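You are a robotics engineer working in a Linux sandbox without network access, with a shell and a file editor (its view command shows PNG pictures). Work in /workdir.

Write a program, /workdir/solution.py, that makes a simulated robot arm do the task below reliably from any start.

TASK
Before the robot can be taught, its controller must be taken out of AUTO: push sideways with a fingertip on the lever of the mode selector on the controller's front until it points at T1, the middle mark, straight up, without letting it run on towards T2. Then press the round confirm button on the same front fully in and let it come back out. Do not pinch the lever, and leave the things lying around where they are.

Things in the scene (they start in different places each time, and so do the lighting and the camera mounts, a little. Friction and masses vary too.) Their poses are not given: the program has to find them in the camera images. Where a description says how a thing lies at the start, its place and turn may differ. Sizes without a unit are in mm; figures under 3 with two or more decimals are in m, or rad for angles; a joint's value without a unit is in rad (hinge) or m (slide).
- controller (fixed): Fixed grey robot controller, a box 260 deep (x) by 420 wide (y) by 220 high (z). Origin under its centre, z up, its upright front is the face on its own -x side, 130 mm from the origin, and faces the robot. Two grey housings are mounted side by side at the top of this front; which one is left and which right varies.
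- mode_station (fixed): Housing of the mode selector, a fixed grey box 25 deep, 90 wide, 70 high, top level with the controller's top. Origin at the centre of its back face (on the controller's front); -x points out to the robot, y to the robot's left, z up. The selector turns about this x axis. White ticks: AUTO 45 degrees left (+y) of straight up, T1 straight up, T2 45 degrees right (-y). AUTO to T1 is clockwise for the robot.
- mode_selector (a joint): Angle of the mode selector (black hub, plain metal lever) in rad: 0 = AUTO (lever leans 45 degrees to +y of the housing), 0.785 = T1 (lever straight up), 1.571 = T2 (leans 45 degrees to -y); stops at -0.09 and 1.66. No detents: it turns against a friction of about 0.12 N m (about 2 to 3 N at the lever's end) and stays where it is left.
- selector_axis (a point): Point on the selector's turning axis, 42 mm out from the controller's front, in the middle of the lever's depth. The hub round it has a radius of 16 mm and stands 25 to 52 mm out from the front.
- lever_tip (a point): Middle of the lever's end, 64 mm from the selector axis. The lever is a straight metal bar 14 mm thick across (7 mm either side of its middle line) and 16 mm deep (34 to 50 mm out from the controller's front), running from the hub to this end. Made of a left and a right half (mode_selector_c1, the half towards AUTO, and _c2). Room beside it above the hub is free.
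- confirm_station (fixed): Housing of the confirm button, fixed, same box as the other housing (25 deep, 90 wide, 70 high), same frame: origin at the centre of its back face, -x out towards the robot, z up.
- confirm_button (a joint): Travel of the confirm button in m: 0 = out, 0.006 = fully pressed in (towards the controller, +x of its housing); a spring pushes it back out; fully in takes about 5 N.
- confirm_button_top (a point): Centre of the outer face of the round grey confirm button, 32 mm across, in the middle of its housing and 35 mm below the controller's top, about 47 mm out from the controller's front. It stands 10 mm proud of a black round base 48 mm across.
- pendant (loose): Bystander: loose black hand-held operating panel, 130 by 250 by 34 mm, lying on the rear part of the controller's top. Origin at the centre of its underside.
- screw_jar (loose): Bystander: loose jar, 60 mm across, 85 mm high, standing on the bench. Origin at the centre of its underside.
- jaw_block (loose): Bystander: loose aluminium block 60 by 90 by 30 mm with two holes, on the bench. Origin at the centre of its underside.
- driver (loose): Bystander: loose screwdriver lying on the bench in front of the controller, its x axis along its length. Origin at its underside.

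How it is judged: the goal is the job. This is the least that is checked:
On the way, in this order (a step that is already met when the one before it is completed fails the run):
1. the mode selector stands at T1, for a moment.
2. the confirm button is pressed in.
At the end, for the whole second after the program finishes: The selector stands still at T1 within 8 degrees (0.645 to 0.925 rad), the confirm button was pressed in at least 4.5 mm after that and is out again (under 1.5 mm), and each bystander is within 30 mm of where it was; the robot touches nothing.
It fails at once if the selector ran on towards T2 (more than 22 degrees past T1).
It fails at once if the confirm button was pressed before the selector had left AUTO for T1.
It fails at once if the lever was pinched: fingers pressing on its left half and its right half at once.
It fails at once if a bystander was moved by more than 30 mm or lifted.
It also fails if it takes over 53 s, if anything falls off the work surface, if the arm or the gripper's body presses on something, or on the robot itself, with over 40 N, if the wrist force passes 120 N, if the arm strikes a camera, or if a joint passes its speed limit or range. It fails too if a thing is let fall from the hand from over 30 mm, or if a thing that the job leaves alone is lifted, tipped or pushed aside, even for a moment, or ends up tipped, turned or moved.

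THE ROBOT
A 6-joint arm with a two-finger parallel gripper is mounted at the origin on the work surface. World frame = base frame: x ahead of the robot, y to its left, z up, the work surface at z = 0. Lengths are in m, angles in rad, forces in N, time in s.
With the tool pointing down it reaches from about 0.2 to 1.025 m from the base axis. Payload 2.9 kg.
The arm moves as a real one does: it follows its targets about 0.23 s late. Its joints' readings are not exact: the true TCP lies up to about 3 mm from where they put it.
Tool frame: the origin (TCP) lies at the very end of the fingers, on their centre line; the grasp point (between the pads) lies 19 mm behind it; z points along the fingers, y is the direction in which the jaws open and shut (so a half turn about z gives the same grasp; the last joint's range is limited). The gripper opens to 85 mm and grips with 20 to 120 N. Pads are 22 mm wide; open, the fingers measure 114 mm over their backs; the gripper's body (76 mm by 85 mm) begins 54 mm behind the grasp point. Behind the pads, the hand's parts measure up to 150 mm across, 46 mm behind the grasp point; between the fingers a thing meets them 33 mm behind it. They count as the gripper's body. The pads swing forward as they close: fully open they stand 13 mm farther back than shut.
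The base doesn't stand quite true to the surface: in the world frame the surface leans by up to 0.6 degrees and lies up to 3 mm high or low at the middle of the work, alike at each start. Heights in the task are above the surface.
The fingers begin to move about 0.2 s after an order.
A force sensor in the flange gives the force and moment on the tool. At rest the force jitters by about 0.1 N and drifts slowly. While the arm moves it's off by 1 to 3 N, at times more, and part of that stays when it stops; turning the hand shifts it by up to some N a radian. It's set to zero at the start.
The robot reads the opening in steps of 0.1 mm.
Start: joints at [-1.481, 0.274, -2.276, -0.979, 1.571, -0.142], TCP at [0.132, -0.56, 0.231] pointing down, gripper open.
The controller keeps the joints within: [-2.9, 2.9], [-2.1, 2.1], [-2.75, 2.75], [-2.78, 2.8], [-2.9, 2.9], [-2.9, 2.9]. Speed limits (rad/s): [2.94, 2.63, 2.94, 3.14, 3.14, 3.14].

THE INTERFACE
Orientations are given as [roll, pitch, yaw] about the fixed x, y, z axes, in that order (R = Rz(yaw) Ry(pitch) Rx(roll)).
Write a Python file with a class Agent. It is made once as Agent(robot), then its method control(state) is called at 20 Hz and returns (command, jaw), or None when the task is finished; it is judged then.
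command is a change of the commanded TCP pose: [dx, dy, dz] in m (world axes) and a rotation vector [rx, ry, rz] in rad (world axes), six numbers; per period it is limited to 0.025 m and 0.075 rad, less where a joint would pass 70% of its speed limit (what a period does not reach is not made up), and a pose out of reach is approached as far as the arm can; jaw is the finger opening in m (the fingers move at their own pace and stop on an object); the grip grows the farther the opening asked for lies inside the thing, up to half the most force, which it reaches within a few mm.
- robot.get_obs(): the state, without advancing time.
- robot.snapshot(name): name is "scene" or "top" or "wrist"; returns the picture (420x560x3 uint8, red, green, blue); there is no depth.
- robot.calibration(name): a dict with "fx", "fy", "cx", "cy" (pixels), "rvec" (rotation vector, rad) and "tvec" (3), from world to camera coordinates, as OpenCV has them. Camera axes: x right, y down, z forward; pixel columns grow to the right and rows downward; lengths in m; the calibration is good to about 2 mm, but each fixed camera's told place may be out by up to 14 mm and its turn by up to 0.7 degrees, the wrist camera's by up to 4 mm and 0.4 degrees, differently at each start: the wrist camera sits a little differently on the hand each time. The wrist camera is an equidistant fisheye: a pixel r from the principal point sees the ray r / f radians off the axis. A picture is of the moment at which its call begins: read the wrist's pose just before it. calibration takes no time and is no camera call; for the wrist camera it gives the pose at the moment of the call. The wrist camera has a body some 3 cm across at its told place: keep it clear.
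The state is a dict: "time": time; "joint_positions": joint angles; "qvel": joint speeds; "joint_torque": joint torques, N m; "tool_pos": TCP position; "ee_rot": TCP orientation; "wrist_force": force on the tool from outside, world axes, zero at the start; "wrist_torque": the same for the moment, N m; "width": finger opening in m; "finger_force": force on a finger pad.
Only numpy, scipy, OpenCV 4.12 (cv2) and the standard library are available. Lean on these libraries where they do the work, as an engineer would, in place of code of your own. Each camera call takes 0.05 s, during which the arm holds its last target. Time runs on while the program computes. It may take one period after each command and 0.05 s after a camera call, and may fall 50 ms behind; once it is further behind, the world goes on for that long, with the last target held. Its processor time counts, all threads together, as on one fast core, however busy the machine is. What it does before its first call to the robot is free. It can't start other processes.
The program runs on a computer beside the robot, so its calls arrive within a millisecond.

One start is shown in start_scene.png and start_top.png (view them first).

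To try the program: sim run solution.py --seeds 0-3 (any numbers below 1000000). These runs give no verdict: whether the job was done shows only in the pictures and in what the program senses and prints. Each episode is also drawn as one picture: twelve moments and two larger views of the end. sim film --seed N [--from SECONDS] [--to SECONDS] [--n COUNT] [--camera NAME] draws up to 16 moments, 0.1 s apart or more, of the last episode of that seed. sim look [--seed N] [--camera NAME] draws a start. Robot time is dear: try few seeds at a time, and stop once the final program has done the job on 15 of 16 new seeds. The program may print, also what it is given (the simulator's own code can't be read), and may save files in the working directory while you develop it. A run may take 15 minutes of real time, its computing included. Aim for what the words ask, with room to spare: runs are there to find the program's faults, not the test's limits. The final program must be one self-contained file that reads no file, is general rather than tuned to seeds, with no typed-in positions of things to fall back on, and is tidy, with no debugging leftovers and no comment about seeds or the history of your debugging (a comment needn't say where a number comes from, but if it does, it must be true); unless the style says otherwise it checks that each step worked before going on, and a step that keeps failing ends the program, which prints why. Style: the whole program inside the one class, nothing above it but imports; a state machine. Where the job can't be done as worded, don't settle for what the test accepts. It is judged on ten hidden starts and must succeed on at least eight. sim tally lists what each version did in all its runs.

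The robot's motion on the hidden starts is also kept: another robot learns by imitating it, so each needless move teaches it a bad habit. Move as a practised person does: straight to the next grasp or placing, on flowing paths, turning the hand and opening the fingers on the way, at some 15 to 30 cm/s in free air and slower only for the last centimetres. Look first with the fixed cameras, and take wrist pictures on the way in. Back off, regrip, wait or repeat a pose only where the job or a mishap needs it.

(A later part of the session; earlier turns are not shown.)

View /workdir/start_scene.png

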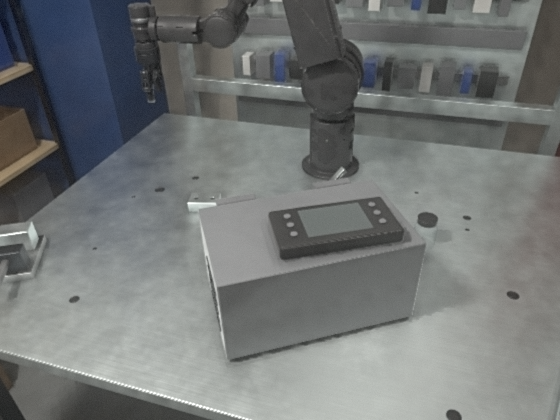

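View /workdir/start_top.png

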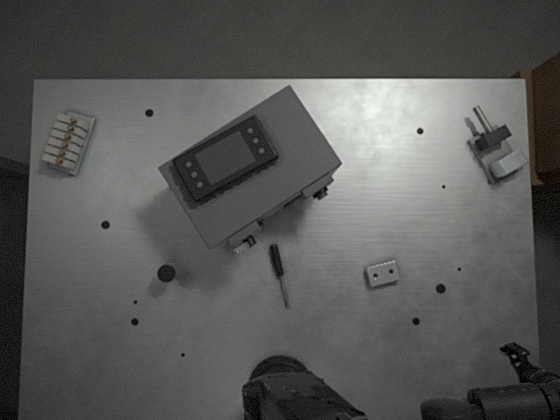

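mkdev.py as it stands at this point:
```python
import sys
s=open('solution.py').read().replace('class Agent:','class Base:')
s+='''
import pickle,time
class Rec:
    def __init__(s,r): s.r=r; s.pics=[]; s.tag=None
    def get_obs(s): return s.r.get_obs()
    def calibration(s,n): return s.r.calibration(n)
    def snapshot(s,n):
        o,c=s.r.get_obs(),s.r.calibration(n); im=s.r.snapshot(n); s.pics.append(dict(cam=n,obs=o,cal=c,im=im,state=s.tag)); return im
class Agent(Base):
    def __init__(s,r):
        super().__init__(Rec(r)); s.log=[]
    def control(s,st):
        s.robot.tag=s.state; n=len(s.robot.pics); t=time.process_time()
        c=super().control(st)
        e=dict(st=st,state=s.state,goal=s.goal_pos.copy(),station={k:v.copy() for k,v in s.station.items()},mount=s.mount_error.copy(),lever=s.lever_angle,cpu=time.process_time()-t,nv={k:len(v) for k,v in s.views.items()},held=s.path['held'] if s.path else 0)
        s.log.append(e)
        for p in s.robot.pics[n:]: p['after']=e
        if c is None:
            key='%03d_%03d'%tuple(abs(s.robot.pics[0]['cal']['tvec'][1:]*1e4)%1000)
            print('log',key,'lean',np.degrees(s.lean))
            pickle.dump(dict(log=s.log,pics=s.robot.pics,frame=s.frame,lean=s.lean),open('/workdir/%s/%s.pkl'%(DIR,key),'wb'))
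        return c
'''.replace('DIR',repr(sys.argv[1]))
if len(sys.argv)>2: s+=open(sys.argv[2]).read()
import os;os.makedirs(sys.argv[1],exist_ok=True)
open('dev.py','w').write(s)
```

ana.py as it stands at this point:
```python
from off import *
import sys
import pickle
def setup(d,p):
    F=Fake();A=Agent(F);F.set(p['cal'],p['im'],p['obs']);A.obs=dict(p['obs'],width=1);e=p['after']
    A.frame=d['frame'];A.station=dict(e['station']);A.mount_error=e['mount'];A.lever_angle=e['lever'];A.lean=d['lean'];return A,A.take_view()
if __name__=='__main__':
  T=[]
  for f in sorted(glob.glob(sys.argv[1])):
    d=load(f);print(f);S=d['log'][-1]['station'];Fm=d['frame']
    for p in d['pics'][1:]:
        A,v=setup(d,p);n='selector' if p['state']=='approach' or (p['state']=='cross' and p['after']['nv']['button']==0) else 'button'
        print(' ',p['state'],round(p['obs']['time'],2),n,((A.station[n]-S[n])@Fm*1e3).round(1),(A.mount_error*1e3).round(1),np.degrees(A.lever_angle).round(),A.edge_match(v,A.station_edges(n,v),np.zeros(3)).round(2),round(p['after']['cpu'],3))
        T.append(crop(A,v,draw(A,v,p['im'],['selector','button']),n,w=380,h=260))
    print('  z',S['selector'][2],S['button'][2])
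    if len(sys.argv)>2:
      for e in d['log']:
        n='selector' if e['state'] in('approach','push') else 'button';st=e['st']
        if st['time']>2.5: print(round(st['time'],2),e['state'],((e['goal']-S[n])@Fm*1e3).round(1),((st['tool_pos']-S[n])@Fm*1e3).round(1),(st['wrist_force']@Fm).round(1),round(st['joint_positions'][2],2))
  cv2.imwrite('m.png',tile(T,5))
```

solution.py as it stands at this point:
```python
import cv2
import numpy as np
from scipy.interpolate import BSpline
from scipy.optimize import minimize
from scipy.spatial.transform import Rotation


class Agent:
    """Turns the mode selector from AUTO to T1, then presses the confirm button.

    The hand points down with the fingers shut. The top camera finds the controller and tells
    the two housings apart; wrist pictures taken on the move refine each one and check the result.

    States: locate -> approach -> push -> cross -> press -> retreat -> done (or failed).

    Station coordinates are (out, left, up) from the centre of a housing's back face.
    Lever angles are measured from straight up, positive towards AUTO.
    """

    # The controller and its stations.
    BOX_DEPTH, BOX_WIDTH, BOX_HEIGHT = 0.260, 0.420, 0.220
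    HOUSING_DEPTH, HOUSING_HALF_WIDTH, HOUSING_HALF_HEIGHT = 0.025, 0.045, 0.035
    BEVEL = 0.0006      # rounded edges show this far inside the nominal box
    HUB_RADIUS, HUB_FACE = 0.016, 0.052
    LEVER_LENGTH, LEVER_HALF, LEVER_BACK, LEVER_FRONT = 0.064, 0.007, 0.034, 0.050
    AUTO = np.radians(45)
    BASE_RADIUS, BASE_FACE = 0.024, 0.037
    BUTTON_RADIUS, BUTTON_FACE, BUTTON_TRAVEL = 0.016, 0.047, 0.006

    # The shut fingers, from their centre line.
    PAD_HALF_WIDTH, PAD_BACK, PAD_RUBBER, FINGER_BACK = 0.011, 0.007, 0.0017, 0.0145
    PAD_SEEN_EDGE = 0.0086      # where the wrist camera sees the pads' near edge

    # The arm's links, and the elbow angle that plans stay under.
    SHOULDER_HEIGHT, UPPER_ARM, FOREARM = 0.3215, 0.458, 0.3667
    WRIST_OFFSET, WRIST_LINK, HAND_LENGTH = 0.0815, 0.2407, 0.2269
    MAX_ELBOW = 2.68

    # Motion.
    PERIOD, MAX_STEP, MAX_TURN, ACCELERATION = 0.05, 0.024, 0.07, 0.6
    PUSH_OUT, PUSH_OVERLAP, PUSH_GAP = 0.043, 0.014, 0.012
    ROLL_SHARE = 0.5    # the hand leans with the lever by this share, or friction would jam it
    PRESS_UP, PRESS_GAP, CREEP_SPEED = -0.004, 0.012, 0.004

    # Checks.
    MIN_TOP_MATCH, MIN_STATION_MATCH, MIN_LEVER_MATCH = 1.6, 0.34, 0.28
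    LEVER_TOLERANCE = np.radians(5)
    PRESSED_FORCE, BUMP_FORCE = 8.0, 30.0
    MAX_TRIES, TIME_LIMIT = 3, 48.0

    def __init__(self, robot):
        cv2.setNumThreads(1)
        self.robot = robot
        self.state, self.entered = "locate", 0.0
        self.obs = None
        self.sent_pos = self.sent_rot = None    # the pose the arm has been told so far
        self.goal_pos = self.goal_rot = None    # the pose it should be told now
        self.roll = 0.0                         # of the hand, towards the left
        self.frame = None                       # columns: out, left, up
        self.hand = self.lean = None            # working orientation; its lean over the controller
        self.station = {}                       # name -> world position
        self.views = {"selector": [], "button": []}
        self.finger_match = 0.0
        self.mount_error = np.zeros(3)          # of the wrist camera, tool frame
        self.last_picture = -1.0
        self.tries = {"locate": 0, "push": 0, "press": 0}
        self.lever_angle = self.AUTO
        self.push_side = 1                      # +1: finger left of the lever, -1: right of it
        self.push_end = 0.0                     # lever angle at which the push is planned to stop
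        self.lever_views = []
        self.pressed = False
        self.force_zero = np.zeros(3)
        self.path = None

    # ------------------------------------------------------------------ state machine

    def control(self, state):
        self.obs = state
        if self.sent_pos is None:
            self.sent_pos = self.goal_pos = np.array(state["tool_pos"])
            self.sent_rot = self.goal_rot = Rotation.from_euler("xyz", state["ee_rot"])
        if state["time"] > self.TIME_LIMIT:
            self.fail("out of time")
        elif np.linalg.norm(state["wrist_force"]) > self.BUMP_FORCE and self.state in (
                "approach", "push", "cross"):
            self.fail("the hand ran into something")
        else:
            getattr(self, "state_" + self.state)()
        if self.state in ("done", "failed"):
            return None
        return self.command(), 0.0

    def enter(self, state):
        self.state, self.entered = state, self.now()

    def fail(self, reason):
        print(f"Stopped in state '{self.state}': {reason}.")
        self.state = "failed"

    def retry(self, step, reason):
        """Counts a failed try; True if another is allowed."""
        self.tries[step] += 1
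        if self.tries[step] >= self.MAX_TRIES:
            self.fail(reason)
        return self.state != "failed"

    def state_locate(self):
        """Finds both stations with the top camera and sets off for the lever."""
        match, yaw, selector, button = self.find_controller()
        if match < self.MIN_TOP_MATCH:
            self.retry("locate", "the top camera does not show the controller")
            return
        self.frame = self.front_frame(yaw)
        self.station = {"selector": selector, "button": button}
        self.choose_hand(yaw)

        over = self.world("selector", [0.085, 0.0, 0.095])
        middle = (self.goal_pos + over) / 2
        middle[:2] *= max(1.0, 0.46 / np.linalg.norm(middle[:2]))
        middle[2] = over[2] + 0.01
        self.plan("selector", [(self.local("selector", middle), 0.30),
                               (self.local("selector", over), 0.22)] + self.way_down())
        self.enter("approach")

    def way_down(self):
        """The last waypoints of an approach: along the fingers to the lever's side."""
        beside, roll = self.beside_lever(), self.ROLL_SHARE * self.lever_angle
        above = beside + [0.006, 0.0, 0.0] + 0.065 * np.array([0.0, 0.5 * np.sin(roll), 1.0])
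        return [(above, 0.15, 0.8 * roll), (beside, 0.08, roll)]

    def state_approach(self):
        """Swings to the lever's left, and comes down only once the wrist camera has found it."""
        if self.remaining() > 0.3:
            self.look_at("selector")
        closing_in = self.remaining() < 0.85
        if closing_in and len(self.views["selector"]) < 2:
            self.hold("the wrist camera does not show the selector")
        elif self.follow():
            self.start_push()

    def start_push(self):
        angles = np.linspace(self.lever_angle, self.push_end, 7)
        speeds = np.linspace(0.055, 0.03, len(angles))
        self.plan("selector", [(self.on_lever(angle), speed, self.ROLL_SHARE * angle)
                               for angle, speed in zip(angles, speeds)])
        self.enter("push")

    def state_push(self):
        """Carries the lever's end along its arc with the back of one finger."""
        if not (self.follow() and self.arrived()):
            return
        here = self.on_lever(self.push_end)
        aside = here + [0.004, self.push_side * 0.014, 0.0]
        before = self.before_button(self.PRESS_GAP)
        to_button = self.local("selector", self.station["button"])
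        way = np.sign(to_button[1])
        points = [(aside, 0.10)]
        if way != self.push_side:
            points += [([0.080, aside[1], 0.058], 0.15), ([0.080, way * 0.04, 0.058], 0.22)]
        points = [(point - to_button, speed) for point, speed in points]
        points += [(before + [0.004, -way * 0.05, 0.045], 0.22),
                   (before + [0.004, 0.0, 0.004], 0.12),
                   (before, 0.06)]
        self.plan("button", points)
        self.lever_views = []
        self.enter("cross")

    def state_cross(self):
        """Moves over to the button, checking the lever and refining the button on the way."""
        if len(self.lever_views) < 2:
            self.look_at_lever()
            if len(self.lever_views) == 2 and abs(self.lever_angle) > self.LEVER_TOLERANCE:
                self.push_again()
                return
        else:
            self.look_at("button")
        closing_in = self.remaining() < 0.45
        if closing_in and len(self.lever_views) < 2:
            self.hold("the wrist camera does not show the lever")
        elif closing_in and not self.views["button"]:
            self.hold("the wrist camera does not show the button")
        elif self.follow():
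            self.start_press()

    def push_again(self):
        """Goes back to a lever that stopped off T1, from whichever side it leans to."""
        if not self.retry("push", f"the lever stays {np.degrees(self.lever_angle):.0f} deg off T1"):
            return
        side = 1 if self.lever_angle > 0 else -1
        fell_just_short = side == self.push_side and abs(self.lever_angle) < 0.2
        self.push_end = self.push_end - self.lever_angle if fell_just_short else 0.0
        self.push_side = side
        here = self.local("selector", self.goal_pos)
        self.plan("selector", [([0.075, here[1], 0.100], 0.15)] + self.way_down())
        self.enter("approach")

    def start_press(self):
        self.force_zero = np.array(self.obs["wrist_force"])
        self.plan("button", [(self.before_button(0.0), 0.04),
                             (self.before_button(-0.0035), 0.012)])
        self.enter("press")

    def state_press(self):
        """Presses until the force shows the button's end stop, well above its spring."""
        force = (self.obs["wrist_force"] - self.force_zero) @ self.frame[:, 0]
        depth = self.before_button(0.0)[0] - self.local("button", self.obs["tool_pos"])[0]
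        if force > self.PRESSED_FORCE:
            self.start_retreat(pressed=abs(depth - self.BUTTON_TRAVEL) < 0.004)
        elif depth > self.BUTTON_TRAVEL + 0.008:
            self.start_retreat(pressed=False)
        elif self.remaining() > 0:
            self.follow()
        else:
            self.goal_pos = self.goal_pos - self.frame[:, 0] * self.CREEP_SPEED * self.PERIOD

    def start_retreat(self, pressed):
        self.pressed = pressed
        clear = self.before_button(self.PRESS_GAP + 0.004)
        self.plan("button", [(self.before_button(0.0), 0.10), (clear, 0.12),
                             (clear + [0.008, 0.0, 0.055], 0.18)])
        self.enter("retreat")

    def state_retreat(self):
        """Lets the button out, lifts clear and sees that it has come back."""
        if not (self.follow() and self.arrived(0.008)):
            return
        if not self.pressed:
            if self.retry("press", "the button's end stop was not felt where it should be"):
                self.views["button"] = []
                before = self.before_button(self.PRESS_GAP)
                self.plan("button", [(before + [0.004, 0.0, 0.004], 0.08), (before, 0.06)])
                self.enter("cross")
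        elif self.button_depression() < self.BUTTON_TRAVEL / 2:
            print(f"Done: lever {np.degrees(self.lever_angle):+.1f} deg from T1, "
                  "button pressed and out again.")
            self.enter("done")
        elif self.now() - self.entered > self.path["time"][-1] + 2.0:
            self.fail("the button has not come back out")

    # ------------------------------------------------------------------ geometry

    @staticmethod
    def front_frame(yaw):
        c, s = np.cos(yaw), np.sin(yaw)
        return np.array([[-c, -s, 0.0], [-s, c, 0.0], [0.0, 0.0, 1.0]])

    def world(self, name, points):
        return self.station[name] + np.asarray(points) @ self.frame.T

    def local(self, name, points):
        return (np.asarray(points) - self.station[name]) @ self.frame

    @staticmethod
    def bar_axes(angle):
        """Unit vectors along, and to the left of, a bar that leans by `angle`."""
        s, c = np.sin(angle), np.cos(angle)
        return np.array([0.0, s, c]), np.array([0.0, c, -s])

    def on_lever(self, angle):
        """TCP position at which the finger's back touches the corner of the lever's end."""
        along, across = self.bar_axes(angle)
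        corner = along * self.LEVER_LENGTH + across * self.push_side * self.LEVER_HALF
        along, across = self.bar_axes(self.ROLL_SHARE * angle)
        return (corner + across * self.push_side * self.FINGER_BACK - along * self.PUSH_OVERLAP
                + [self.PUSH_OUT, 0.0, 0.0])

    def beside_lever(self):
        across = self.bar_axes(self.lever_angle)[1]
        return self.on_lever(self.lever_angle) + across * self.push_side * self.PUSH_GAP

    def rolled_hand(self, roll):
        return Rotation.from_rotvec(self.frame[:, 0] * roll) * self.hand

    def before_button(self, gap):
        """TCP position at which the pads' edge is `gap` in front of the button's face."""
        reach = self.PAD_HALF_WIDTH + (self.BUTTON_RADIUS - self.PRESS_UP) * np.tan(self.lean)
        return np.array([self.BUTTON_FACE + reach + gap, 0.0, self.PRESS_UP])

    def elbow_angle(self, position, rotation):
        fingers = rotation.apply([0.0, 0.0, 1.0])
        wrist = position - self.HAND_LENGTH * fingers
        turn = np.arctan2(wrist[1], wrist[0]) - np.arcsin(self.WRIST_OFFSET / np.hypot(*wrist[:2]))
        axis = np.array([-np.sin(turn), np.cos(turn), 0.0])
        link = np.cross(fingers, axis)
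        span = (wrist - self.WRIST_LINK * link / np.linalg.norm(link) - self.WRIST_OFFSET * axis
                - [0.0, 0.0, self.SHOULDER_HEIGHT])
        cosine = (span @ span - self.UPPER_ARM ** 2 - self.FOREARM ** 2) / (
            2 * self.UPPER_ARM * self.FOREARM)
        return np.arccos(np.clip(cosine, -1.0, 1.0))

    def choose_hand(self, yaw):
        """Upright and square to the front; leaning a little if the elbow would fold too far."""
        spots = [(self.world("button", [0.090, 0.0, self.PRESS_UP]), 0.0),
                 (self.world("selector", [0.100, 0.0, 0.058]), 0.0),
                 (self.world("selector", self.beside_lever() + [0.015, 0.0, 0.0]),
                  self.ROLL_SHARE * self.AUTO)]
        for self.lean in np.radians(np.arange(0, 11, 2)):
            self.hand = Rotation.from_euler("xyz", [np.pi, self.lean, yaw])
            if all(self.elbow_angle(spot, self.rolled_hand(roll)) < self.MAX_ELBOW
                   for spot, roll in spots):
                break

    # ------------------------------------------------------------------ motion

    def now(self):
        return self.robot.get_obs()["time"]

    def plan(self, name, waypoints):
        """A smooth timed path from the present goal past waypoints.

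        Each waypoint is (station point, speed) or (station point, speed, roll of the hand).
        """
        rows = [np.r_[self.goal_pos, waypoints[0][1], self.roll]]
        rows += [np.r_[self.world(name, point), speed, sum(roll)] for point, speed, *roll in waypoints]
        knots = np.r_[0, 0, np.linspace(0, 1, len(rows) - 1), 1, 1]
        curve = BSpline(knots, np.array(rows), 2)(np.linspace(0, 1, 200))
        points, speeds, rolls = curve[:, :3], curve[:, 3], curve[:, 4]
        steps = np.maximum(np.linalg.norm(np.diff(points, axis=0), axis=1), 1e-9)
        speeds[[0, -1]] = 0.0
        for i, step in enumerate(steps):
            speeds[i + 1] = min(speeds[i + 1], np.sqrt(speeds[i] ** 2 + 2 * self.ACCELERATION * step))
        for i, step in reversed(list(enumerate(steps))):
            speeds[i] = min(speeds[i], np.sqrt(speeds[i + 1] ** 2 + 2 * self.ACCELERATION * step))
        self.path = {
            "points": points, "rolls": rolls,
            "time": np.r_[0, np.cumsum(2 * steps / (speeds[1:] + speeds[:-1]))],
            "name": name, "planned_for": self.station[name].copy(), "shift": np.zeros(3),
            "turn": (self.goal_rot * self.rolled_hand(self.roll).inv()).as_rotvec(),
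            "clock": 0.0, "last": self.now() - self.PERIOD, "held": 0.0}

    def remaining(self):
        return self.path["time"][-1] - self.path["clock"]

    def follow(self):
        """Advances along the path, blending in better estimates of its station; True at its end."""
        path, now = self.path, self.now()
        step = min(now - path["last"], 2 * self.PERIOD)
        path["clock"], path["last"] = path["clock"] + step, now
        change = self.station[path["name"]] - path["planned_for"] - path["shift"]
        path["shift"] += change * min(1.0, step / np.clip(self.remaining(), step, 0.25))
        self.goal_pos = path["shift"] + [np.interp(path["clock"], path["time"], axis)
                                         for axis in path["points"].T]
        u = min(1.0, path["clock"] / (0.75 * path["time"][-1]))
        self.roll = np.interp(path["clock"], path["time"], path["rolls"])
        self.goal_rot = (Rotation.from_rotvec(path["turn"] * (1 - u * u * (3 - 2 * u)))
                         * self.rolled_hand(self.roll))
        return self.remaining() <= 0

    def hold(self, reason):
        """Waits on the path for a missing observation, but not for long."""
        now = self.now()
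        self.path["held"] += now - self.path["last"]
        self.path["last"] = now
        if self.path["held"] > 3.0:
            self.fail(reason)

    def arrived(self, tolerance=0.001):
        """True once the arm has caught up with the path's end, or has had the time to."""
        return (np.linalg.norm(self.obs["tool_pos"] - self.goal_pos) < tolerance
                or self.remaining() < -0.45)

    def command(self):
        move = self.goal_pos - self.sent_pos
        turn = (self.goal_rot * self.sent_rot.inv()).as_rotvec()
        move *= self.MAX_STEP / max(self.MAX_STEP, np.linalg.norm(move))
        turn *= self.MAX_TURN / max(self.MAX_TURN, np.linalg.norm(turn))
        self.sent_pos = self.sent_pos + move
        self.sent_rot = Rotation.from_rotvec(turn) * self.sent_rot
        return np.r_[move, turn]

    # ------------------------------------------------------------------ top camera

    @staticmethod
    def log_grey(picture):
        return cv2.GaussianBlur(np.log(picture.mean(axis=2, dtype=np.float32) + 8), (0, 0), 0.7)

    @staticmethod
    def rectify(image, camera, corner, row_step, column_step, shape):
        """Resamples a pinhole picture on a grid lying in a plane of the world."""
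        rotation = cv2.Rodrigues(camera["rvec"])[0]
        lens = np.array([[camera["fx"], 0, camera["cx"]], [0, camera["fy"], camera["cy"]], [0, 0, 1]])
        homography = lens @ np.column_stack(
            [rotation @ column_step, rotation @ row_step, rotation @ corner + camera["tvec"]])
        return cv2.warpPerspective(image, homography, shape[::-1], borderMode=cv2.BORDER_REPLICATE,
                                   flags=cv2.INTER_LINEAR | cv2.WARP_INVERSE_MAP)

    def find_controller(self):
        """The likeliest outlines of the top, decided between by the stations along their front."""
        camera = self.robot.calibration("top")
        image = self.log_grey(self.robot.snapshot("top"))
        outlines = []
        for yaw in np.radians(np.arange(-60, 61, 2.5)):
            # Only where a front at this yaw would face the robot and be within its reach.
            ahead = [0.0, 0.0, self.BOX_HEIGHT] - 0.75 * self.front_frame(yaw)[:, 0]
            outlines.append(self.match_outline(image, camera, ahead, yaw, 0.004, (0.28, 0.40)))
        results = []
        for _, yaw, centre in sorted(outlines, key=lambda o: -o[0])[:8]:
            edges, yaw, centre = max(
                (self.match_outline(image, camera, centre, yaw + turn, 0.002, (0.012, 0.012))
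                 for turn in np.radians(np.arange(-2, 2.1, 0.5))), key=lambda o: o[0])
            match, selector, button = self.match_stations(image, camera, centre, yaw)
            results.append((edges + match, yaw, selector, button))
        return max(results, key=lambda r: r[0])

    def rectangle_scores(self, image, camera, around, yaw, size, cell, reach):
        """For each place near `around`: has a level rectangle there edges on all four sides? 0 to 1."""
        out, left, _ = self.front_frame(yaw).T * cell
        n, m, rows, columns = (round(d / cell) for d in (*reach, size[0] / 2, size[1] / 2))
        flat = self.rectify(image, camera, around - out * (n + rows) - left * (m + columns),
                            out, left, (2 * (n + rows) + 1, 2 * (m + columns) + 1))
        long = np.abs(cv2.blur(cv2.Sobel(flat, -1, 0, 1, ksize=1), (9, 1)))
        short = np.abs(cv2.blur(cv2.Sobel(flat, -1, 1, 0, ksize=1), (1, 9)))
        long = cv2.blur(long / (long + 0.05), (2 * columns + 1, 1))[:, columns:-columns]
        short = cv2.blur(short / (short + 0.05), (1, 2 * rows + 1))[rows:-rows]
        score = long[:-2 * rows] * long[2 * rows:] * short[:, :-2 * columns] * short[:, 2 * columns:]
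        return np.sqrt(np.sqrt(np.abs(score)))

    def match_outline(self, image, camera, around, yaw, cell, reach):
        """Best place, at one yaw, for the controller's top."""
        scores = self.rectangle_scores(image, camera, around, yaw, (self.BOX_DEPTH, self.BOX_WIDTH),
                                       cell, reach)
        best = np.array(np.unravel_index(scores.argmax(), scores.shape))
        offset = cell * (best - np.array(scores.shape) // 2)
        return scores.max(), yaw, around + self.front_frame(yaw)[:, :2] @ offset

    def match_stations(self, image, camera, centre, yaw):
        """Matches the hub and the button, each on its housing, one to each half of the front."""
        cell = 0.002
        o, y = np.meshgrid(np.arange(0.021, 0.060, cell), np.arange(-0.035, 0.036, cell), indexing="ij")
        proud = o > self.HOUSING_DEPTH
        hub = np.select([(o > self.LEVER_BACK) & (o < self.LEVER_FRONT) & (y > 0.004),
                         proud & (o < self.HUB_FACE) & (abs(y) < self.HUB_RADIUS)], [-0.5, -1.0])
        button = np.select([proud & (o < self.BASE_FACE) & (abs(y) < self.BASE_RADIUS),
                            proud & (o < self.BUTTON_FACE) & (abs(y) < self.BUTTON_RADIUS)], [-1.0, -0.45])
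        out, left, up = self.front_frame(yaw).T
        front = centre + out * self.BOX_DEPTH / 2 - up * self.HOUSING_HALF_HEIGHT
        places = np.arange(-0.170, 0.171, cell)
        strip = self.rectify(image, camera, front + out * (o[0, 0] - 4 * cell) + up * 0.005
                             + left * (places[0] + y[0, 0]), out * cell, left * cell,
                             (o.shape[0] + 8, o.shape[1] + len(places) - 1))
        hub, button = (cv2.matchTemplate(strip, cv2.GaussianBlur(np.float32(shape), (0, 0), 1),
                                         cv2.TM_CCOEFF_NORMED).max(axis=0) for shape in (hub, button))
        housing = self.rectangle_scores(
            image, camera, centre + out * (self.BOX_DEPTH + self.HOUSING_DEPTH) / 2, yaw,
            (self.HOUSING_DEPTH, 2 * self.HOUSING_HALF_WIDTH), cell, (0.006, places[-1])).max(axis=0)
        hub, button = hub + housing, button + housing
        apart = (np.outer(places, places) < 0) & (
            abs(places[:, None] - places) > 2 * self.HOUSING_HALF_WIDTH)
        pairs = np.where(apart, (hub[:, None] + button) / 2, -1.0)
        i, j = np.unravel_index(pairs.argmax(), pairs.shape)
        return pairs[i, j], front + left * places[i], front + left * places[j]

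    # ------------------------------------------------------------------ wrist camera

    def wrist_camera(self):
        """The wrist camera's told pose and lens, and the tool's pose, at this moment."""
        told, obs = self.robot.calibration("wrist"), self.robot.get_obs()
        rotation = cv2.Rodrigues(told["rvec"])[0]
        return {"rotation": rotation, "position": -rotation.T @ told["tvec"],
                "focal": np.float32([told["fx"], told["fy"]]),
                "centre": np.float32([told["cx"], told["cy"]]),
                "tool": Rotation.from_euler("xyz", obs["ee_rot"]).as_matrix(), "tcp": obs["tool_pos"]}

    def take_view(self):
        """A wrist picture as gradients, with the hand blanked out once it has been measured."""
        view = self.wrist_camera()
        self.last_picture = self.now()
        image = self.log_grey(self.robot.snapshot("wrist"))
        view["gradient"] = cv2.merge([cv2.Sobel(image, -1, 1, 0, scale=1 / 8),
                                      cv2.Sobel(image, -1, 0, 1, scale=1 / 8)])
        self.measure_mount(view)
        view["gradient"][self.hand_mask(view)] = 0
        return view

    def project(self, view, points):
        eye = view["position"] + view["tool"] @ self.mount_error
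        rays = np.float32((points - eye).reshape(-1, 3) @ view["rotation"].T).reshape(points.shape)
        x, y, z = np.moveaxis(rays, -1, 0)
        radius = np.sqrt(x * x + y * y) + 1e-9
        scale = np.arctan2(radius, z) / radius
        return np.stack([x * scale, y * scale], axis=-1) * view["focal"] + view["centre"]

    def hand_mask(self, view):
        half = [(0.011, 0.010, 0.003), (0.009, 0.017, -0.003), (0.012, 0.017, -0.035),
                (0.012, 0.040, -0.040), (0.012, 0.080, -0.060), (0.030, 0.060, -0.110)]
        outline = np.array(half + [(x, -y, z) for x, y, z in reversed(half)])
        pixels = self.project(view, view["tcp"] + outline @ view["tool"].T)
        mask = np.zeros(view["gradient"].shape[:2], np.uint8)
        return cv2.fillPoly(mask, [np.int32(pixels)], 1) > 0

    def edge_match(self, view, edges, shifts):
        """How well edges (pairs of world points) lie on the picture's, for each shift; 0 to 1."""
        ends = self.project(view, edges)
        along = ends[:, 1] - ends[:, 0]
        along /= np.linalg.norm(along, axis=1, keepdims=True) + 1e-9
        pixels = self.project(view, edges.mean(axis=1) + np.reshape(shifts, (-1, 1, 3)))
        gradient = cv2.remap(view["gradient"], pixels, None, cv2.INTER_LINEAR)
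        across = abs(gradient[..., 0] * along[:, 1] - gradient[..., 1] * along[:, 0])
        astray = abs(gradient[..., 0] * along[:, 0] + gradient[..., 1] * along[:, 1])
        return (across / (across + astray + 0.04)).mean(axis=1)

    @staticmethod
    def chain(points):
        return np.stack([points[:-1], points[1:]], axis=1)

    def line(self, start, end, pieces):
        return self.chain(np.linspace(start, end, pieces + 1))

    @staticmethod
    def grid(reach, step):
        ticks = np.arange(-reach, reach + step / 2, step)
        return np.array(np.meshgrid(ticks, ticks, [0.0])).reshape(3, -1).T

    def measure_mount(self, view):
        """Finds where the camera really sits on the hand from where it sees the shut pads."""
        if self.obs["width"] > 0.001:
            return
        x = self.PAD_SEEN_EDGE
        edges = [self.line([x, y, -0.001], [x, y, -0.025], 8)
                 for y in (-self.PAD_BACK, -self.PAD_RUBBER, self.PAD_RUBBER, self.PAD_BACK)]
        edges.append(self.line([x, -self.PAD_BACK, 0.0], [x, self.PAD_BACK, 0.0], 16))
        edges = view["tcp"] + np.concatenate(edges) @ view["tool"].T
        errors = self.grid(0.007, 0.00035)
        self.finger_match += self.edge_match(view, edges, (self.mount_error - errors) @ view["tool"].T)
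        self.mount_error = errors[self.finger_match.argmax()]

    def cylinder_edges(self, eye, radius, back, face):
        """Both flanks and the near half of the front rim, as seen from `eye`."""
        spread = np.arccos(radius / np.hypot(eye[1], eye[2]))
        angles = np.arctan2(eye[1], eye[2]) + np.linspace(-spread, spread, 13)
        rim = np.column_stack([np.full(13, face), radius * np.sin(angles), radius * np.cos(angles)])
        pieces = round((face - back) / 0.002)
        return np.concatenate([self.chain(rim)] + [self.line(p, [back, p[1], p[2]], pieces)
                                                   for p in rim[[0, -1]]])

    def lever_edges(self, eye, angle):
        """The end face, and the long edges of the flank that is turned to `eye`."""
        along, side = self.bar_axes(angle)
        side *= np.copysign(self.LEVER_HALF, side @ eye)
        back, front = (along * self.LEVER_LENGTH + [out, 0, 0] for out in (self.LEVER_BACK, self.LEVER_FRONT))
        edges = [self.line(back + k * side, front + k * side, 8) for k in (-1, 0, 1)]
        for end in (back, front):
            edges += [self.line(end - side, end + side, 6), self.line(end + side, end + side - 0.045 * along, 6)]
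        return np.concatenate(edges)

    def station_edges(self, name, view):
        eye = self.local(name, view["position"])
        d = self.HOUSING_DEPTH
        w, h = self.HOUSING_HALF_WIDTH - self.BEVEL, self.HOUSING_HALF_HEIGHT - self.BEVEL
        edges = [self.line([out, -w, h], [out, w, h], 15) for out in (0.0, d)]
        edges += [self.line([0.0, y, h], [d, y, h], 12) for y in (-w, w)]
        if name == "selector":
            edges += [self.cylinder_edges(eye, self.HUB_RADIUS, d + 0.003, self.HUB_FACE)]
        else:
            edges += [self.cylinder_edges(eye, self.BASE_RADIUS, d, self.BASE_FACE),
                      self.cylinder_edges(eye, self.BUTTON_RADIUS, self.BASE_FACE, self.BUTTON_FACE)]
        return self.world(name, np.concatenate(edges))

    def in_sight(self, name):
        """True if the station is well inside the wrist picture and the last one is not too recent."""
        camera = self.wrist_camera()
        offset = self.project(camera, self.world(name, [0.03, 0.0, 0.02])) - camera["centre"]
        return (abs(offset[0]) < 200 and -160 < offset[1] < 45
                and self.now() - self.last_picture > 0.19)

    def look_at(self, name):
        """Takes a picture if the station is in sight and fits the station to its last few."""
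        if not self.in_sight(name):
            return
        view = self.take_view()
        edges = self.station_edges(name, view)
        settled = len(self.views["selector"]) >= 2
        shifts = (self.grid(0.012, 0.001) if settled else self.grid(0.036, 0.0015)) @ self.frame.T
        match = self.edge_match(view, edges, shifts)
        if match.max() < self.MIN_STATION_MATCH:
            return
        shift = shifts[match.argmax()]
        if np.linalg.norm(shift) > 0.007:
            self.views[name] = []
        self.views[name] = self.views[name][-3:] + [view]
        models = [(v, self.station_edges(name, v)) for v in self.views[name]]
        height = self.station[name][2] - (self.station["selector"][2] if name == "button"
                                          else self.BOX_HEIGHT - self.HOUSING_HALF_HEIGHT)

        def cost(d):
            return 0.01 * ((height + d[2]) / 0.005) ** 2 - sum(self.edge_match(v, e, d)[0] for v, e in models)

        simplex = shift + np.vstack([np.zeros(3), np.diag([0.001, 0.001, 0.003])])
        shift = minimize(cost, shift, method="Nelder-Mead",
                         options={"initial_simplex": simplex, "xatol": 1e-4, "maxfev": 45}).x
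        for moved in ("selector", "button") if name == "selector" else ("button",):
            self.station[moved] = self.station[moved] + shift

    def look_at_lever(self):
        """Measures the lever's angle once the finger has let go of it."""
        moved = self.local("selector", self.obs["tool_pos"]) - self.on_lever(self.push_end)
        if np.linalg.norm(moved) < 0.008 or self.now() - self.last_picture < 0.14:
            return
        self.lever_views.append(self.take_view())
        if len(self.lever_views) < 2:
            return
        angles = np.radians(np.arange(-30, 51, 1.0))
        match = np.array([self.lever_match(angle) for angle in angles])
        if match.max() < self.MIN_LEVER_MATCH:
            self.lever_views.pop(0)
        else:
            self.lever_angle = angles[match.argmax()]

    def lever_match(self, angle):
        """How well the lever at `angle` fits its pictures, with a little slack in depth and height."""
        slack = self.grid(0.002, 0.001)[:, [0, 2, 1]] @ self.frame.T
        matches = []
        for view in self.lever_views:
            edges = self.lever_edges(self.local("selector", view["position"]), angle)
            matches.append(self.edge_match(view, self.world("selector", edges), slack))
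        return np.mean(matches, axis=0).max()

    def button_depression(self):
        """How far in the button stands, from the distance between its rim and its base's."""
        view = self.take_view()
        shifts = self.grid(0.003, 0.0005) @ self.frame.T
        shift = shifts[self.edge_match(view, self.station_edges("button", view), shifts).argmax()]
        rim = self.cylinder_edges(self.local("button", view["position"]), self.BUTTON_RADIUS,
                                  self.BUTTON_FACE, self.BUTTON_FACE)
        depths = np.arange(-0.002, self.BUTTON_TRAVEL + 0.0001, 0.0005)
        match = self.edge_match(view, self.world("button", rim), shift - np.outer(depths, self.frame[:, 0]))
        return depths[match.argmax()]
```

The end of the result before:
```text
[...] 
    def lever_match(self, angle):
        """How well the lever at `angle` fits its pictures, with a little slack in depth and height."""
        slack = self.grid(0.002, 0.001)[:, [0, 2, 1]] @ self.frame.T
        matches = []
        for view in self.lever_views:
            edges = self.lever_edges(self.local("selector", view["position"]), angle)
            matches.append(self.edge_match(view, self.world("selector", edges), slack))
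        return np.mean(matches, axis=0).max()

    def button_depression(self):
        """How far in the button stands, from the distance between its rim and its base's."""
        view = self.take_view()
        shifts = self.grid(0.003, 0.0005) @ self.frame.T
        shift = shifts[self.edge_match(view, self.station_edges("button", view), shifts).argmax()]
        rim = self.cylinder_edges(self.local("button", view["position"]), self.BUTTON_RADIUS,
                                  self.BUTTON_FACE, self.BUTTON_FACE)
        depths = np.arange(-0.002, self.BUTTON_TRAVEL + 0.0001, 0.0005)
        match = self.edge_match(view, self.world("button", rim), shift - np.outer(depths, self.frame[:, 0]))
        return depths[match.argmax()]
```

```bash
cd /workdir; sim run solution.py --seeds 500-507
```

```text
seed 500: ran (11.85 s)
  peaks (forces smoothed over 0.04 s; joint_speed as a share of its limit): {'wrist_N': 20.35, 'joint_speed': 0.22}
  printed:
    Done: lever +1.0 deg from T1, button pressed and out again.
seed 501: ran (12.2 s)
  peaks (forces smoothed over 0.04 s; joint_speed as a share of its limit): {'wrist_N': 16.75, 'joint_speed': 0.22}
  printed:
    Stopped in state 'retreat': the button has not come back out.
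seed 502: ran (10.03 s, 0.08 s of it while the program computed)
  peaks (forces smoothed over 0.04 s; joint_speed as a share of its limit): {'wrist_N': 19.69, 'joint_speed': 0.28}
  printed:
    Done: lever +1.0 deg from T1, button pressed and out again.
seed 503: ran (11.29 s, 0.14 s of it while the program computed)
  peaks (forces smoothed over 0.04 s; joint_speed as a share of its limit): {'wrist_N': 18.94, 'joint_speed': 0.23}
  printed:
    Done: lever +0.0 deg from T1, button pressed and out again.
seed 504: ran (11.57 s, 0.12 s of it while the program computed)
  peaks (forces smoothed over 0.04 s; joint_speed as a share of its limit): {'wrist_N': 18.41, 'joint_speed': 0.22}
  printed:
    Done: lever +0.0 deg from T1, button pressed and out again.
seed 505: ran (9.95 s)
  peaks (forces smoothed over 0.04 s; joint_speed as a share of its limit): {'wrist_N': 20.44, 'joint_speed': 0.29}
  printed:
    Done: lever +0.0 deg from T1, button pressed and out again.
seed 506: ran (10.46 s, 0.11 s of it while the program computed)
  peaks (forces smoothed over 0.04 s; joint_speed as a share of its limit): {'wrist_N': 19.67, 'joint_speed': 0.21}
  printed:
    Done: lever +0.0 deg from T1, button pressed and out again.
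seed 507: ran (11.21 s, 0.06 s of it while the program computed)
  peaks (forces smoothed over 0.04 s; joint_speed as a share of its limit): {'wrist_N': 18.2, 'joint_speed': 0.22}
  printed:
    Done: lever +0.0 deg from T1, button pressed and out again.
seed 500 drawn, picture: /workdir/pics/film_35_500.png
seed 501 drawn, picture: /workdir/pics/film_35_501.png
seed 502 drawn, picture: /workdir/pics/film_35_502.png
seed 503 drawn, picture: /workdir/pics/film_35_503.png
seed 504 drawn, picture: /workdir/pics/film_35_504.png
seed 505 drawn, picture: /workdir/pics/film_35_505.png
seed 506 drawn, picture: /workdir/pics/film_35_506.png
seed 507 drawn, picture: /workdir/pics/film_35_507.png
8 run
```

```bash
cd /workdir; python3 mkdev.py d5; sim run dev.py --seeds 501 | grep -v drawn; python3 summ.py 'd5/*'; python3 - <<'E'
from ana import *
d=load(glob.glob('d5/*')[0]);T=[]
for p in [p for p in d['pics'] if p['state']=='retreat'][:3]:
    A,v=setup(d,p);sh=A.grid(.003,.0005)@A.frame.T;m=A.edge_match(v,A.station_edges('button',v),sh);s=sh[m.argmax()]
    rim=A.cylinder_edges(A.local('button',v['position']),.016,.047,.047);D=np.arange(-.002,.0061,.0005)
    print(s@A.frame,m.max(),A.edge_match(v,A.world('button',rim),s-np.outer(D,A.frame[:,0])).round(2))
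    T+=[crop(A,v,draw(A,v,p['im'],n,4),'button',4,600,400) for n in([],['button'])]
cv2.imwrite('m.png',tile(T,2))
E
```

View /workdir/m.png

```text
seed 501: ran (12.2 s)
  peaks (forces smoothed over 0.04 s; joint_speed as a share of its limit): {'wrist_N': 16.75, 'joint_speed': 0.22}
  printed:
    Stopped in state 'retreat': the button has not come back out.
    log 177_815 lean 2.0
1 run
d5/177_815.pkl T=10.8 failed lean=2 mount=[-1.4 -0.4] z=182,180 lever=0 pushF=5.3 held=0.00 elbow=-2.59 cpu=0.10 onset=-3.4 stop=4.3 yz=[ 0.5 -3.1] F=15
[ 0.0015 -0.0015  0.    ] 0.57499194 [0.08 0.12 0.31 0.37 0.39 0.45 0.43 0.29 0.24 0.31 0.39 0.45 0.48 0.48
 0.46 0.4  0.34]
[ 0.0015 -0.0015  0.    ] 0.57031596 [0.09 0.14 0.28 0.37 0.37 0.42 0.43 0.31 0.26 0.29 0.29 0.37 0.46 0.5
 0.48 0.45 0.43]
[ 0.0015 -0.0015  0.    ] 0.5747134 [0.12 0.16 0.27 0.4  0.43 0.46 0.43 0.36 0.2  0.24 0.3  0.42 0.51 0.51
 0.46 0.42 0.36]
```

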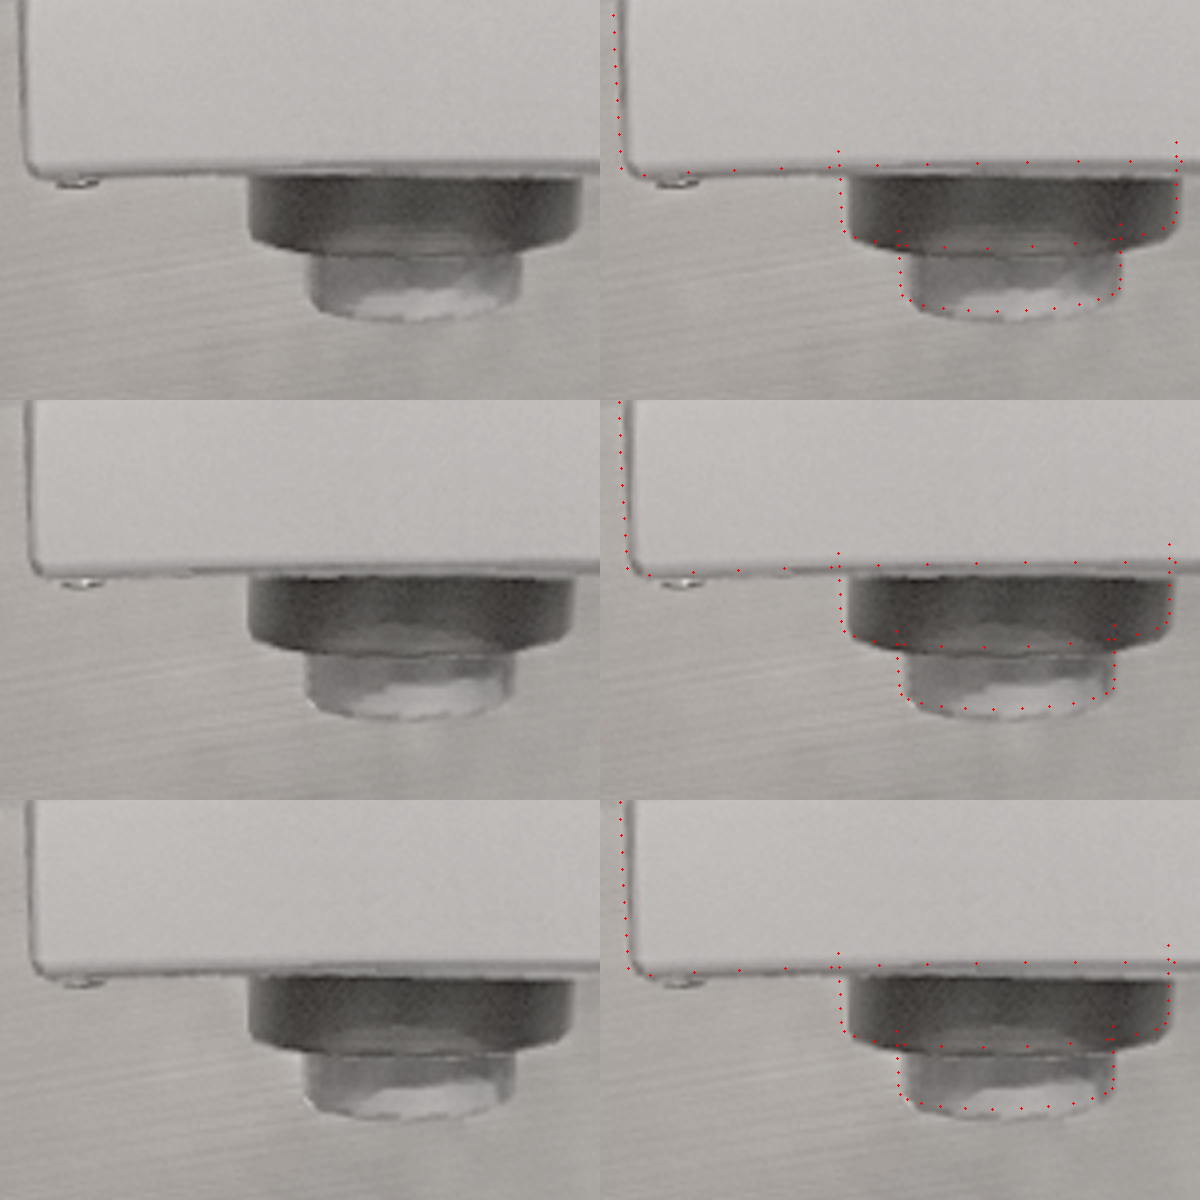

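```bash
cd /workdir; python3 - <<'E'
s=open('solution.py').read()
def R(a,b):
    global s
    assert s.count(a)==1,a
    s=s.replace(a,b)
s=s[:s.index('    def button_depression')]+'''    def button_match(self):
        """How well the button's outline shows in the space that it fills only when it is out."""
        view = self.take_view()
        shifts = self.grid(0.003, 0.0005) @ self.frame.T
        shift = shifts[self.edge_match(view, self.station_edges("button", view), shifts).argmax()]
        cap = self.cylinder_edges(self.local("button", view["position"]), self.BUTTON_RADIUS,
                                  self.BUTTON_FACE - self.BUTTON_TRAVEL, self.BUTTON_FACE)
        slack = self.grid(0.001, 0.0005) @ self.frame.T
        return self.edge_match(view, self.world("button", cap), shift + slack).max()
'''
R('self.button_depression() < self.BUTTON_TRAVEL / 2','self.button_match() > self.MIN_BUTTON_MATCH')
R('    MIN_TOP_MATCH, MIN_STATION_MATCH, MIN_LEVER_MATCH = 1.6, 0.34, 0.28\n','    MIN_TOP_MATCH, MIN_STATION_MATCH, MIN_LEVER_MATCH, MIN_BUTTON_MATCH = 1.6, 0.34, 0.28, 0.28\n')
R('''            edges += [self.line(end - side, end + side, 6), self.line''','''            edges += [self.line(end - side, end + side, 6),
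                      self.line''')
R('''[out, 0, 0] for out in (self.LEVER_BACK''','''[out, 0, 0]
                       for out in (self.LEVER_BACK''')
open('solution.py','w').write(s)
E
python3 - <<'E'
from ana import *
for f in sorted(glob.glob('d[2345]/*')):
    d=load(f);P=[p for p in d['pics'] if p['state']=='retreat']
    if not P: continue
    A,v=setup(d,P[0]);m=A.button_match()
    sh=A.grid(.003,.0005)@A.frame.T;s=sh[A.edge_match(v,A.station_edges('button',v),sh).argmax()]
    cap=A.cylinder_edges(A.local('button',v['position']),.016,.047,.053)
    print(f,round(m,2),A.edge_match(v,A.world('button',cap),s+A.grid(.001,.0005)@A.frame.T).max().round(2))
E
```

```text
d2/524_574.pkl 0.78 0.22
d3/571_710.pkl 0.68 0.13
d3/589_386.pkl 0.71 0.17
d3/659_461.pkl 0.72 0.27
d3/712_710.pkl 0.69 0.18
d4/277_674.pkl 0.71 0.17
d4/402_876.pkl 0.74 0.12
d4/491_539.pkl 0.75 0.13
d4/593_553.pkl 0.76 0.24
d4/631_774.pkl 0.55 0.11
d4/652_796.pkl 0.75 0.21
d5/177_815.pkl 0.56 0.14
```

```bash
cd /workdir; sed -i 's/= 1.6, 0.34, 0.28, 0.28/= 1.6, 0.34, 0.28, 0.38/' solution.py; sim run solution.py --seeds 600-607 | grep -v drawn
```

```text
seed 600: ran (10.17 s, 0.07 s of it while the program computed)
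  peaks (forces smoothed over 0.04 s; joint_speed as a share of its limit): {'wrist_N': 17.4, 'joint_speed': 0.34}
  printed:
    Done: lever -1.0 deg from T1, button pressed and out again.
seed 601: ran (11.15 s, 0.05 s of it while the program computed)
  peaks (forces smoothed over 0.04 s; joint_speed as a share of its limit): {'wrist_N': 17.75, 'joint_speed': 0.25}
  printed:
    Done: lever -1.0 deg from T1, button pressed and out again.
seed 602: ran (11.7 s, 0.05 s of it while the program computed)
  peaks (forces smoothed over 0.04 s; joint_speed as a share of its limit): {'wrist_N': 19.88, 'joint_speed': 0.22}
  printed:
    Done: lever -1.0 deg from T1, button pressed and out again.
seed 603: ran (10.01 s, 0.06 s of it while the program computed)
  peaks (forces smoothed over 0.04 s; joint_speed as a share of its limit): {'wrist_N': 18.22, 'joint_speed': 0.24}
  printed:
    Done: lever +0.0 deg from T1, button pressed and out again.
seed 604: ran (9.9 s, 0.05 s of it while the program computed)
  peaks (forces smoothed over 0.04 s; joint_speed as a share of its limit): {'wrist_N': 18.16, 'joint_speed': 0.24}
  printed:
    Done: lever +3.0 deg from T1, button pressed and out again.
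seed 605: ran (11.35 s)
  peaks (forces smoothed over 0.04 s; joint_speed as a share of its limit): {'wrist_N': 17.33, 'joint_speed': 0.24}
  printed:
    Done: lever +0.0 deg from T1, button pressed and out again.
seed 606: ran (11.75 s, 0.05 s of it while the program computed)
  peaks (forces smoothed over 0.04 s; joint_speed as a share of its limit): {'wrist_N': 18.43, 'joint_speed': 0.23}
  printed:
    Done: lever -1.0 deg from T1, button pressed and out again.
seed 607: ran (11.82 s, 0.12 s of it while the program computed)
  peaks (forces smoothed over 0.04 s; joint_speed as a share of its limit): {'wrist_N': 14.79, 'joint_speed': 0.25}
  printed:
    Done: lever +0.0 deg from T1, button pressed and out again.
8 run
```

```bash
cd /workdir; sim run solution.py --seeds 608-615 | grep -v drawn; sim tally | tail -4; python3 -c "
import cv2,glob,numpy as np
T=[]
for s in range(600,616):
    I=cv2.imread(glob.glob(f'pics/film_*_{s}.png')[0])[675:,:600];I=cv2.resize(I[130:370],None,fx=.83,fy=.83);cv2.putText(I,str(s),(5,20),0,.6,(0,255,255),2);T.append(I)
cv2.imwrite('m.png',np.vstack([np.hstack(T[i:i+4]) for i in range(0,16,4)]))"; sim film --seed 604 --from 3.2 --to 8.4 --n 16 --camera wrist
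```

View /workdir/m.png

```text
seed 608: ran (11.87 s, 0.12 s of it while the program computed)
  peaks (forces smoothed over 0.04 s; joint_speed as a share of its limit): {'wrist_N': 19.0, 'joint_speed': 0.23}
  printed:
    Done: lever +1.0 deg from T1, button pressed and out again.
seed 609: ran (9.68 s, 0.08 s of it while the program computed)
  peaks (forces smoothed over 0.04 s; joint_speed as a share of its limit): {'wrist_N': 19.7, 'joint_speed': 0.24}
  printed:
    Done: lever +0.0 deg from T1, button pressed and out again.
seed 610: ran (12.1 s)
  peaks (forces smoothed over 0.04 s; joint_speed as a share of its limit): {'wrist_N': 20.14, 'joint_speed': 0.24}
  printed:
    Done: lever +0.0 deg from T1, button pressed and out again.
seed 611: ran (11.9 s)
  peaks (forces smoothed over 0.04 s; joint_speed as a share of its limit): {'wrist_N': 20.75, 'joint_speed': 0.23}
  printed:
    Done: lever +0.0 deg from T1, button pressed and out again.
seed 612: ran (9.95 s)
  peaks (forces smoothed over 0.04 s; joint_speed as a share of its limit): {'wrist_N': 18.45, 'joint_speed': 0.25}
  printed:
    Done: lever +0.0 deg from T1, button pressed and out again.
seed 613: ran (11.0 s, 0.05 s of it while the program computed)
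  peaks (forces smoothed over 0.04 s; joint_speed as a share of its limit): {'wrist_N': 19.17, 'joint_speed': 0.23}
  printed:
    Done: lever +0.0 deg from T1, button pressed and out again.
seed 614: ran (10.27 s, 0.12 s of it while the program computed)
  peaks (forces smoothed over 0.04 s; joint_speed as a share of its limit): {'wrist_N': 20.68, 'joint_speed': 0.21}
  printed:
    Done: lever -1.0 deg from T1, button pressed and out again.
seed 615: ran (11.1 s)
  peaks (forces smoothed over 0.04 s; joint_speed as a share of its limit): {'wrist_N': 19.0, 'joint_speed': 0.23}
  printed:
    Done: lever +0.0 deg from T1, button pressed and out again.
8 run
version 6, dev.py: 3 runs, on seeds 3-5; peak wrist force 21 N, highest fall 0 mm, largest shift of a thing to be left alone 0 mm
version 7, solution.py: 8 runs, on seeds 500-507; peak wrist force 20 N, highest fall 0 mm, largest shift of a thing to be left alone 0 mm
version 8, dev.py: 1 runs, on seeds 501; peak wrist force 17 N, highest fall 0 mm, largest shift of a thing to be left alone 0 mm
version 9, solution.py as it stands: 16 runs, on seeds 600-615; peak wrist force 21 N, highest fall 0 mm, largest shift of a thing to be left alone 0 mm
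picture: /workdir/pics/part_1_604.png
```

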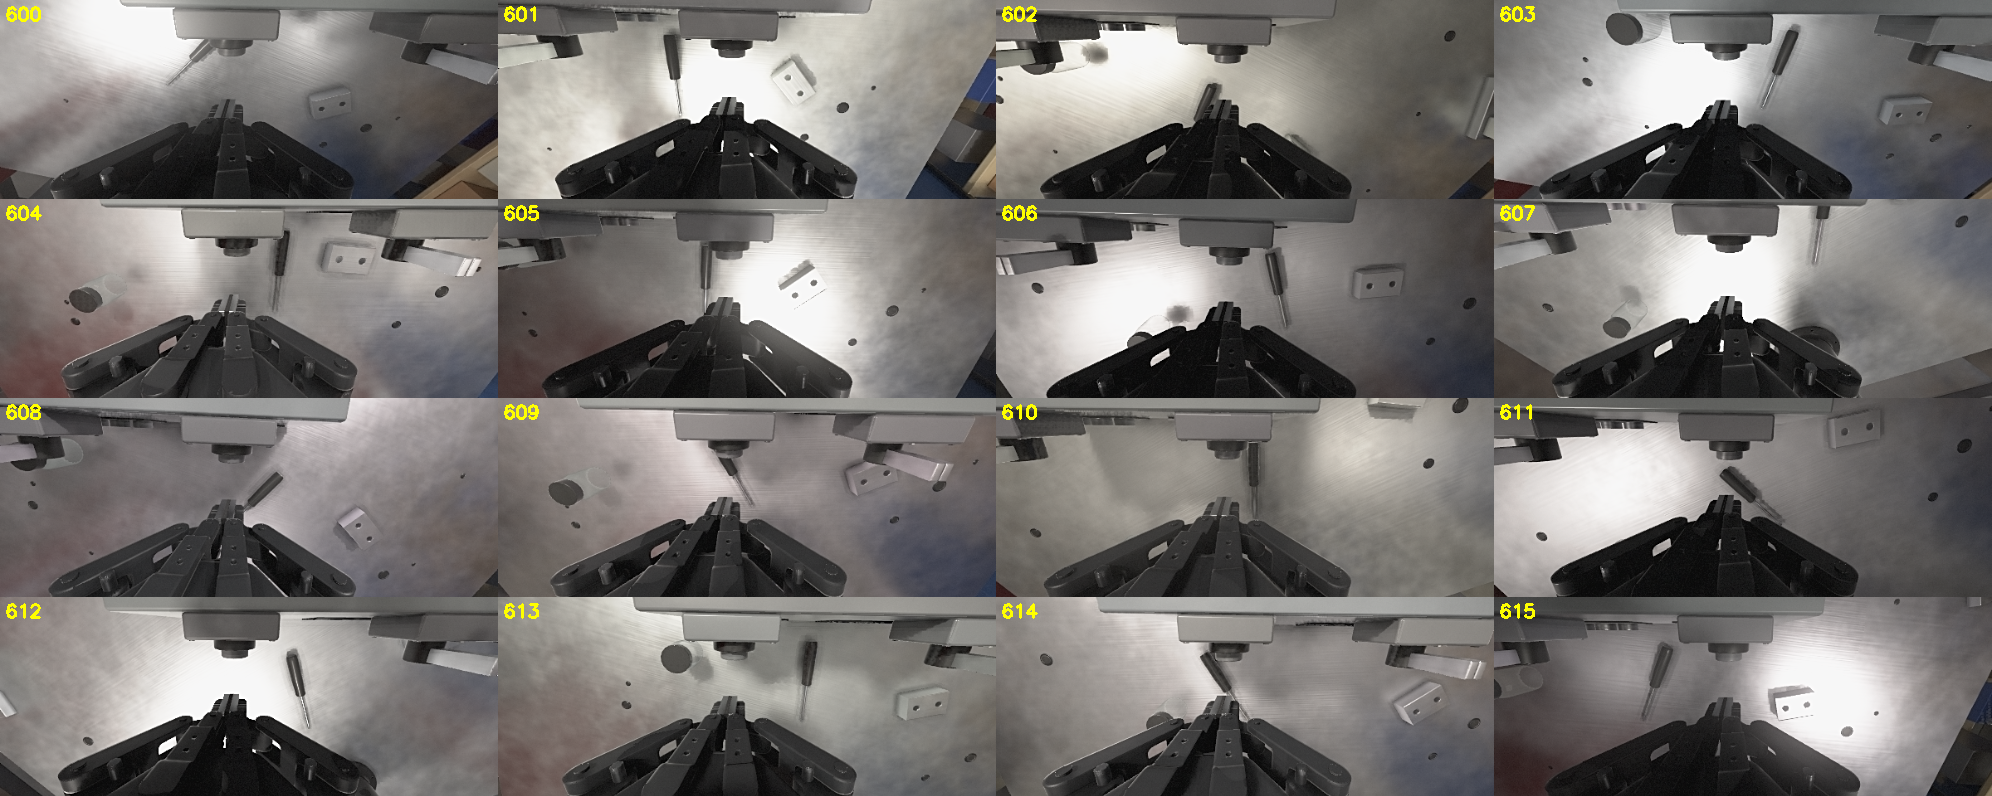

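View /workdir/pics/part_1_604.png

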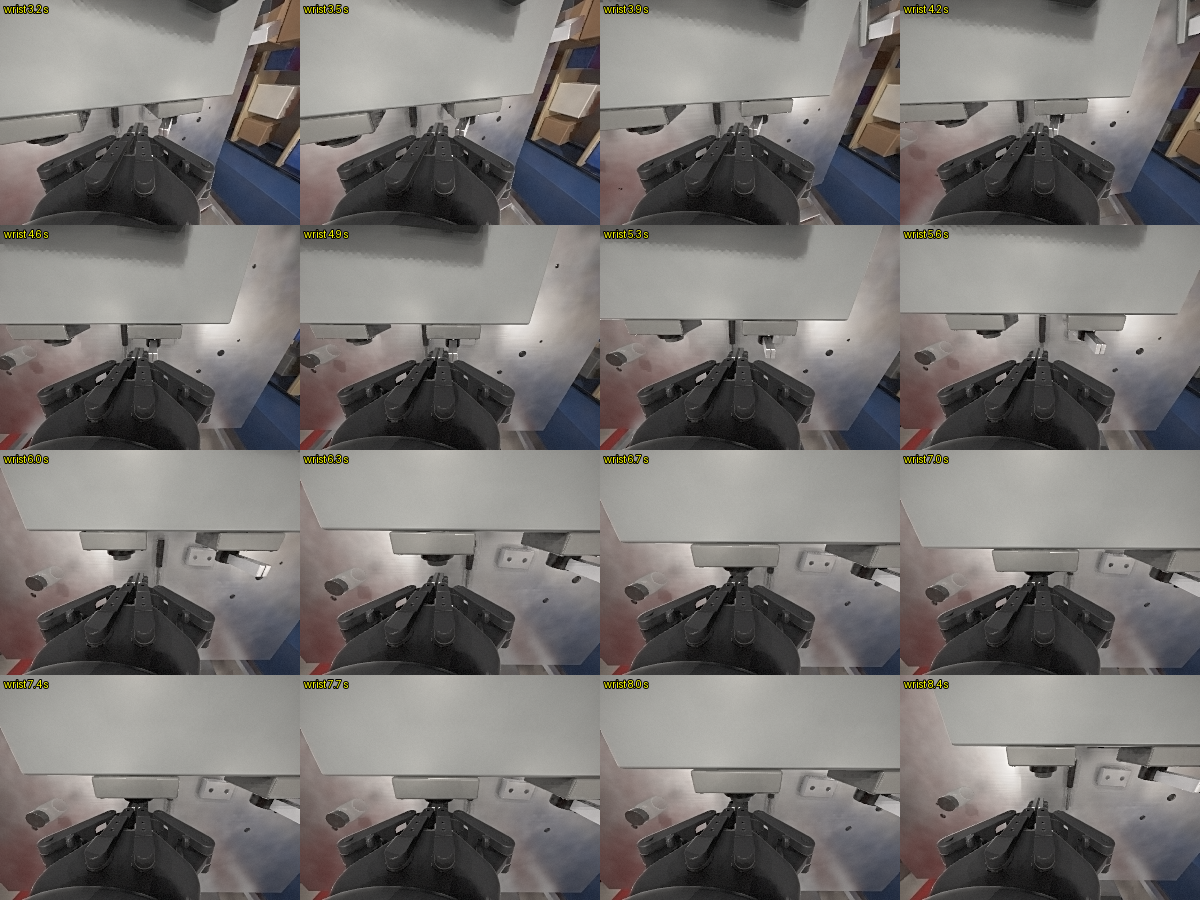

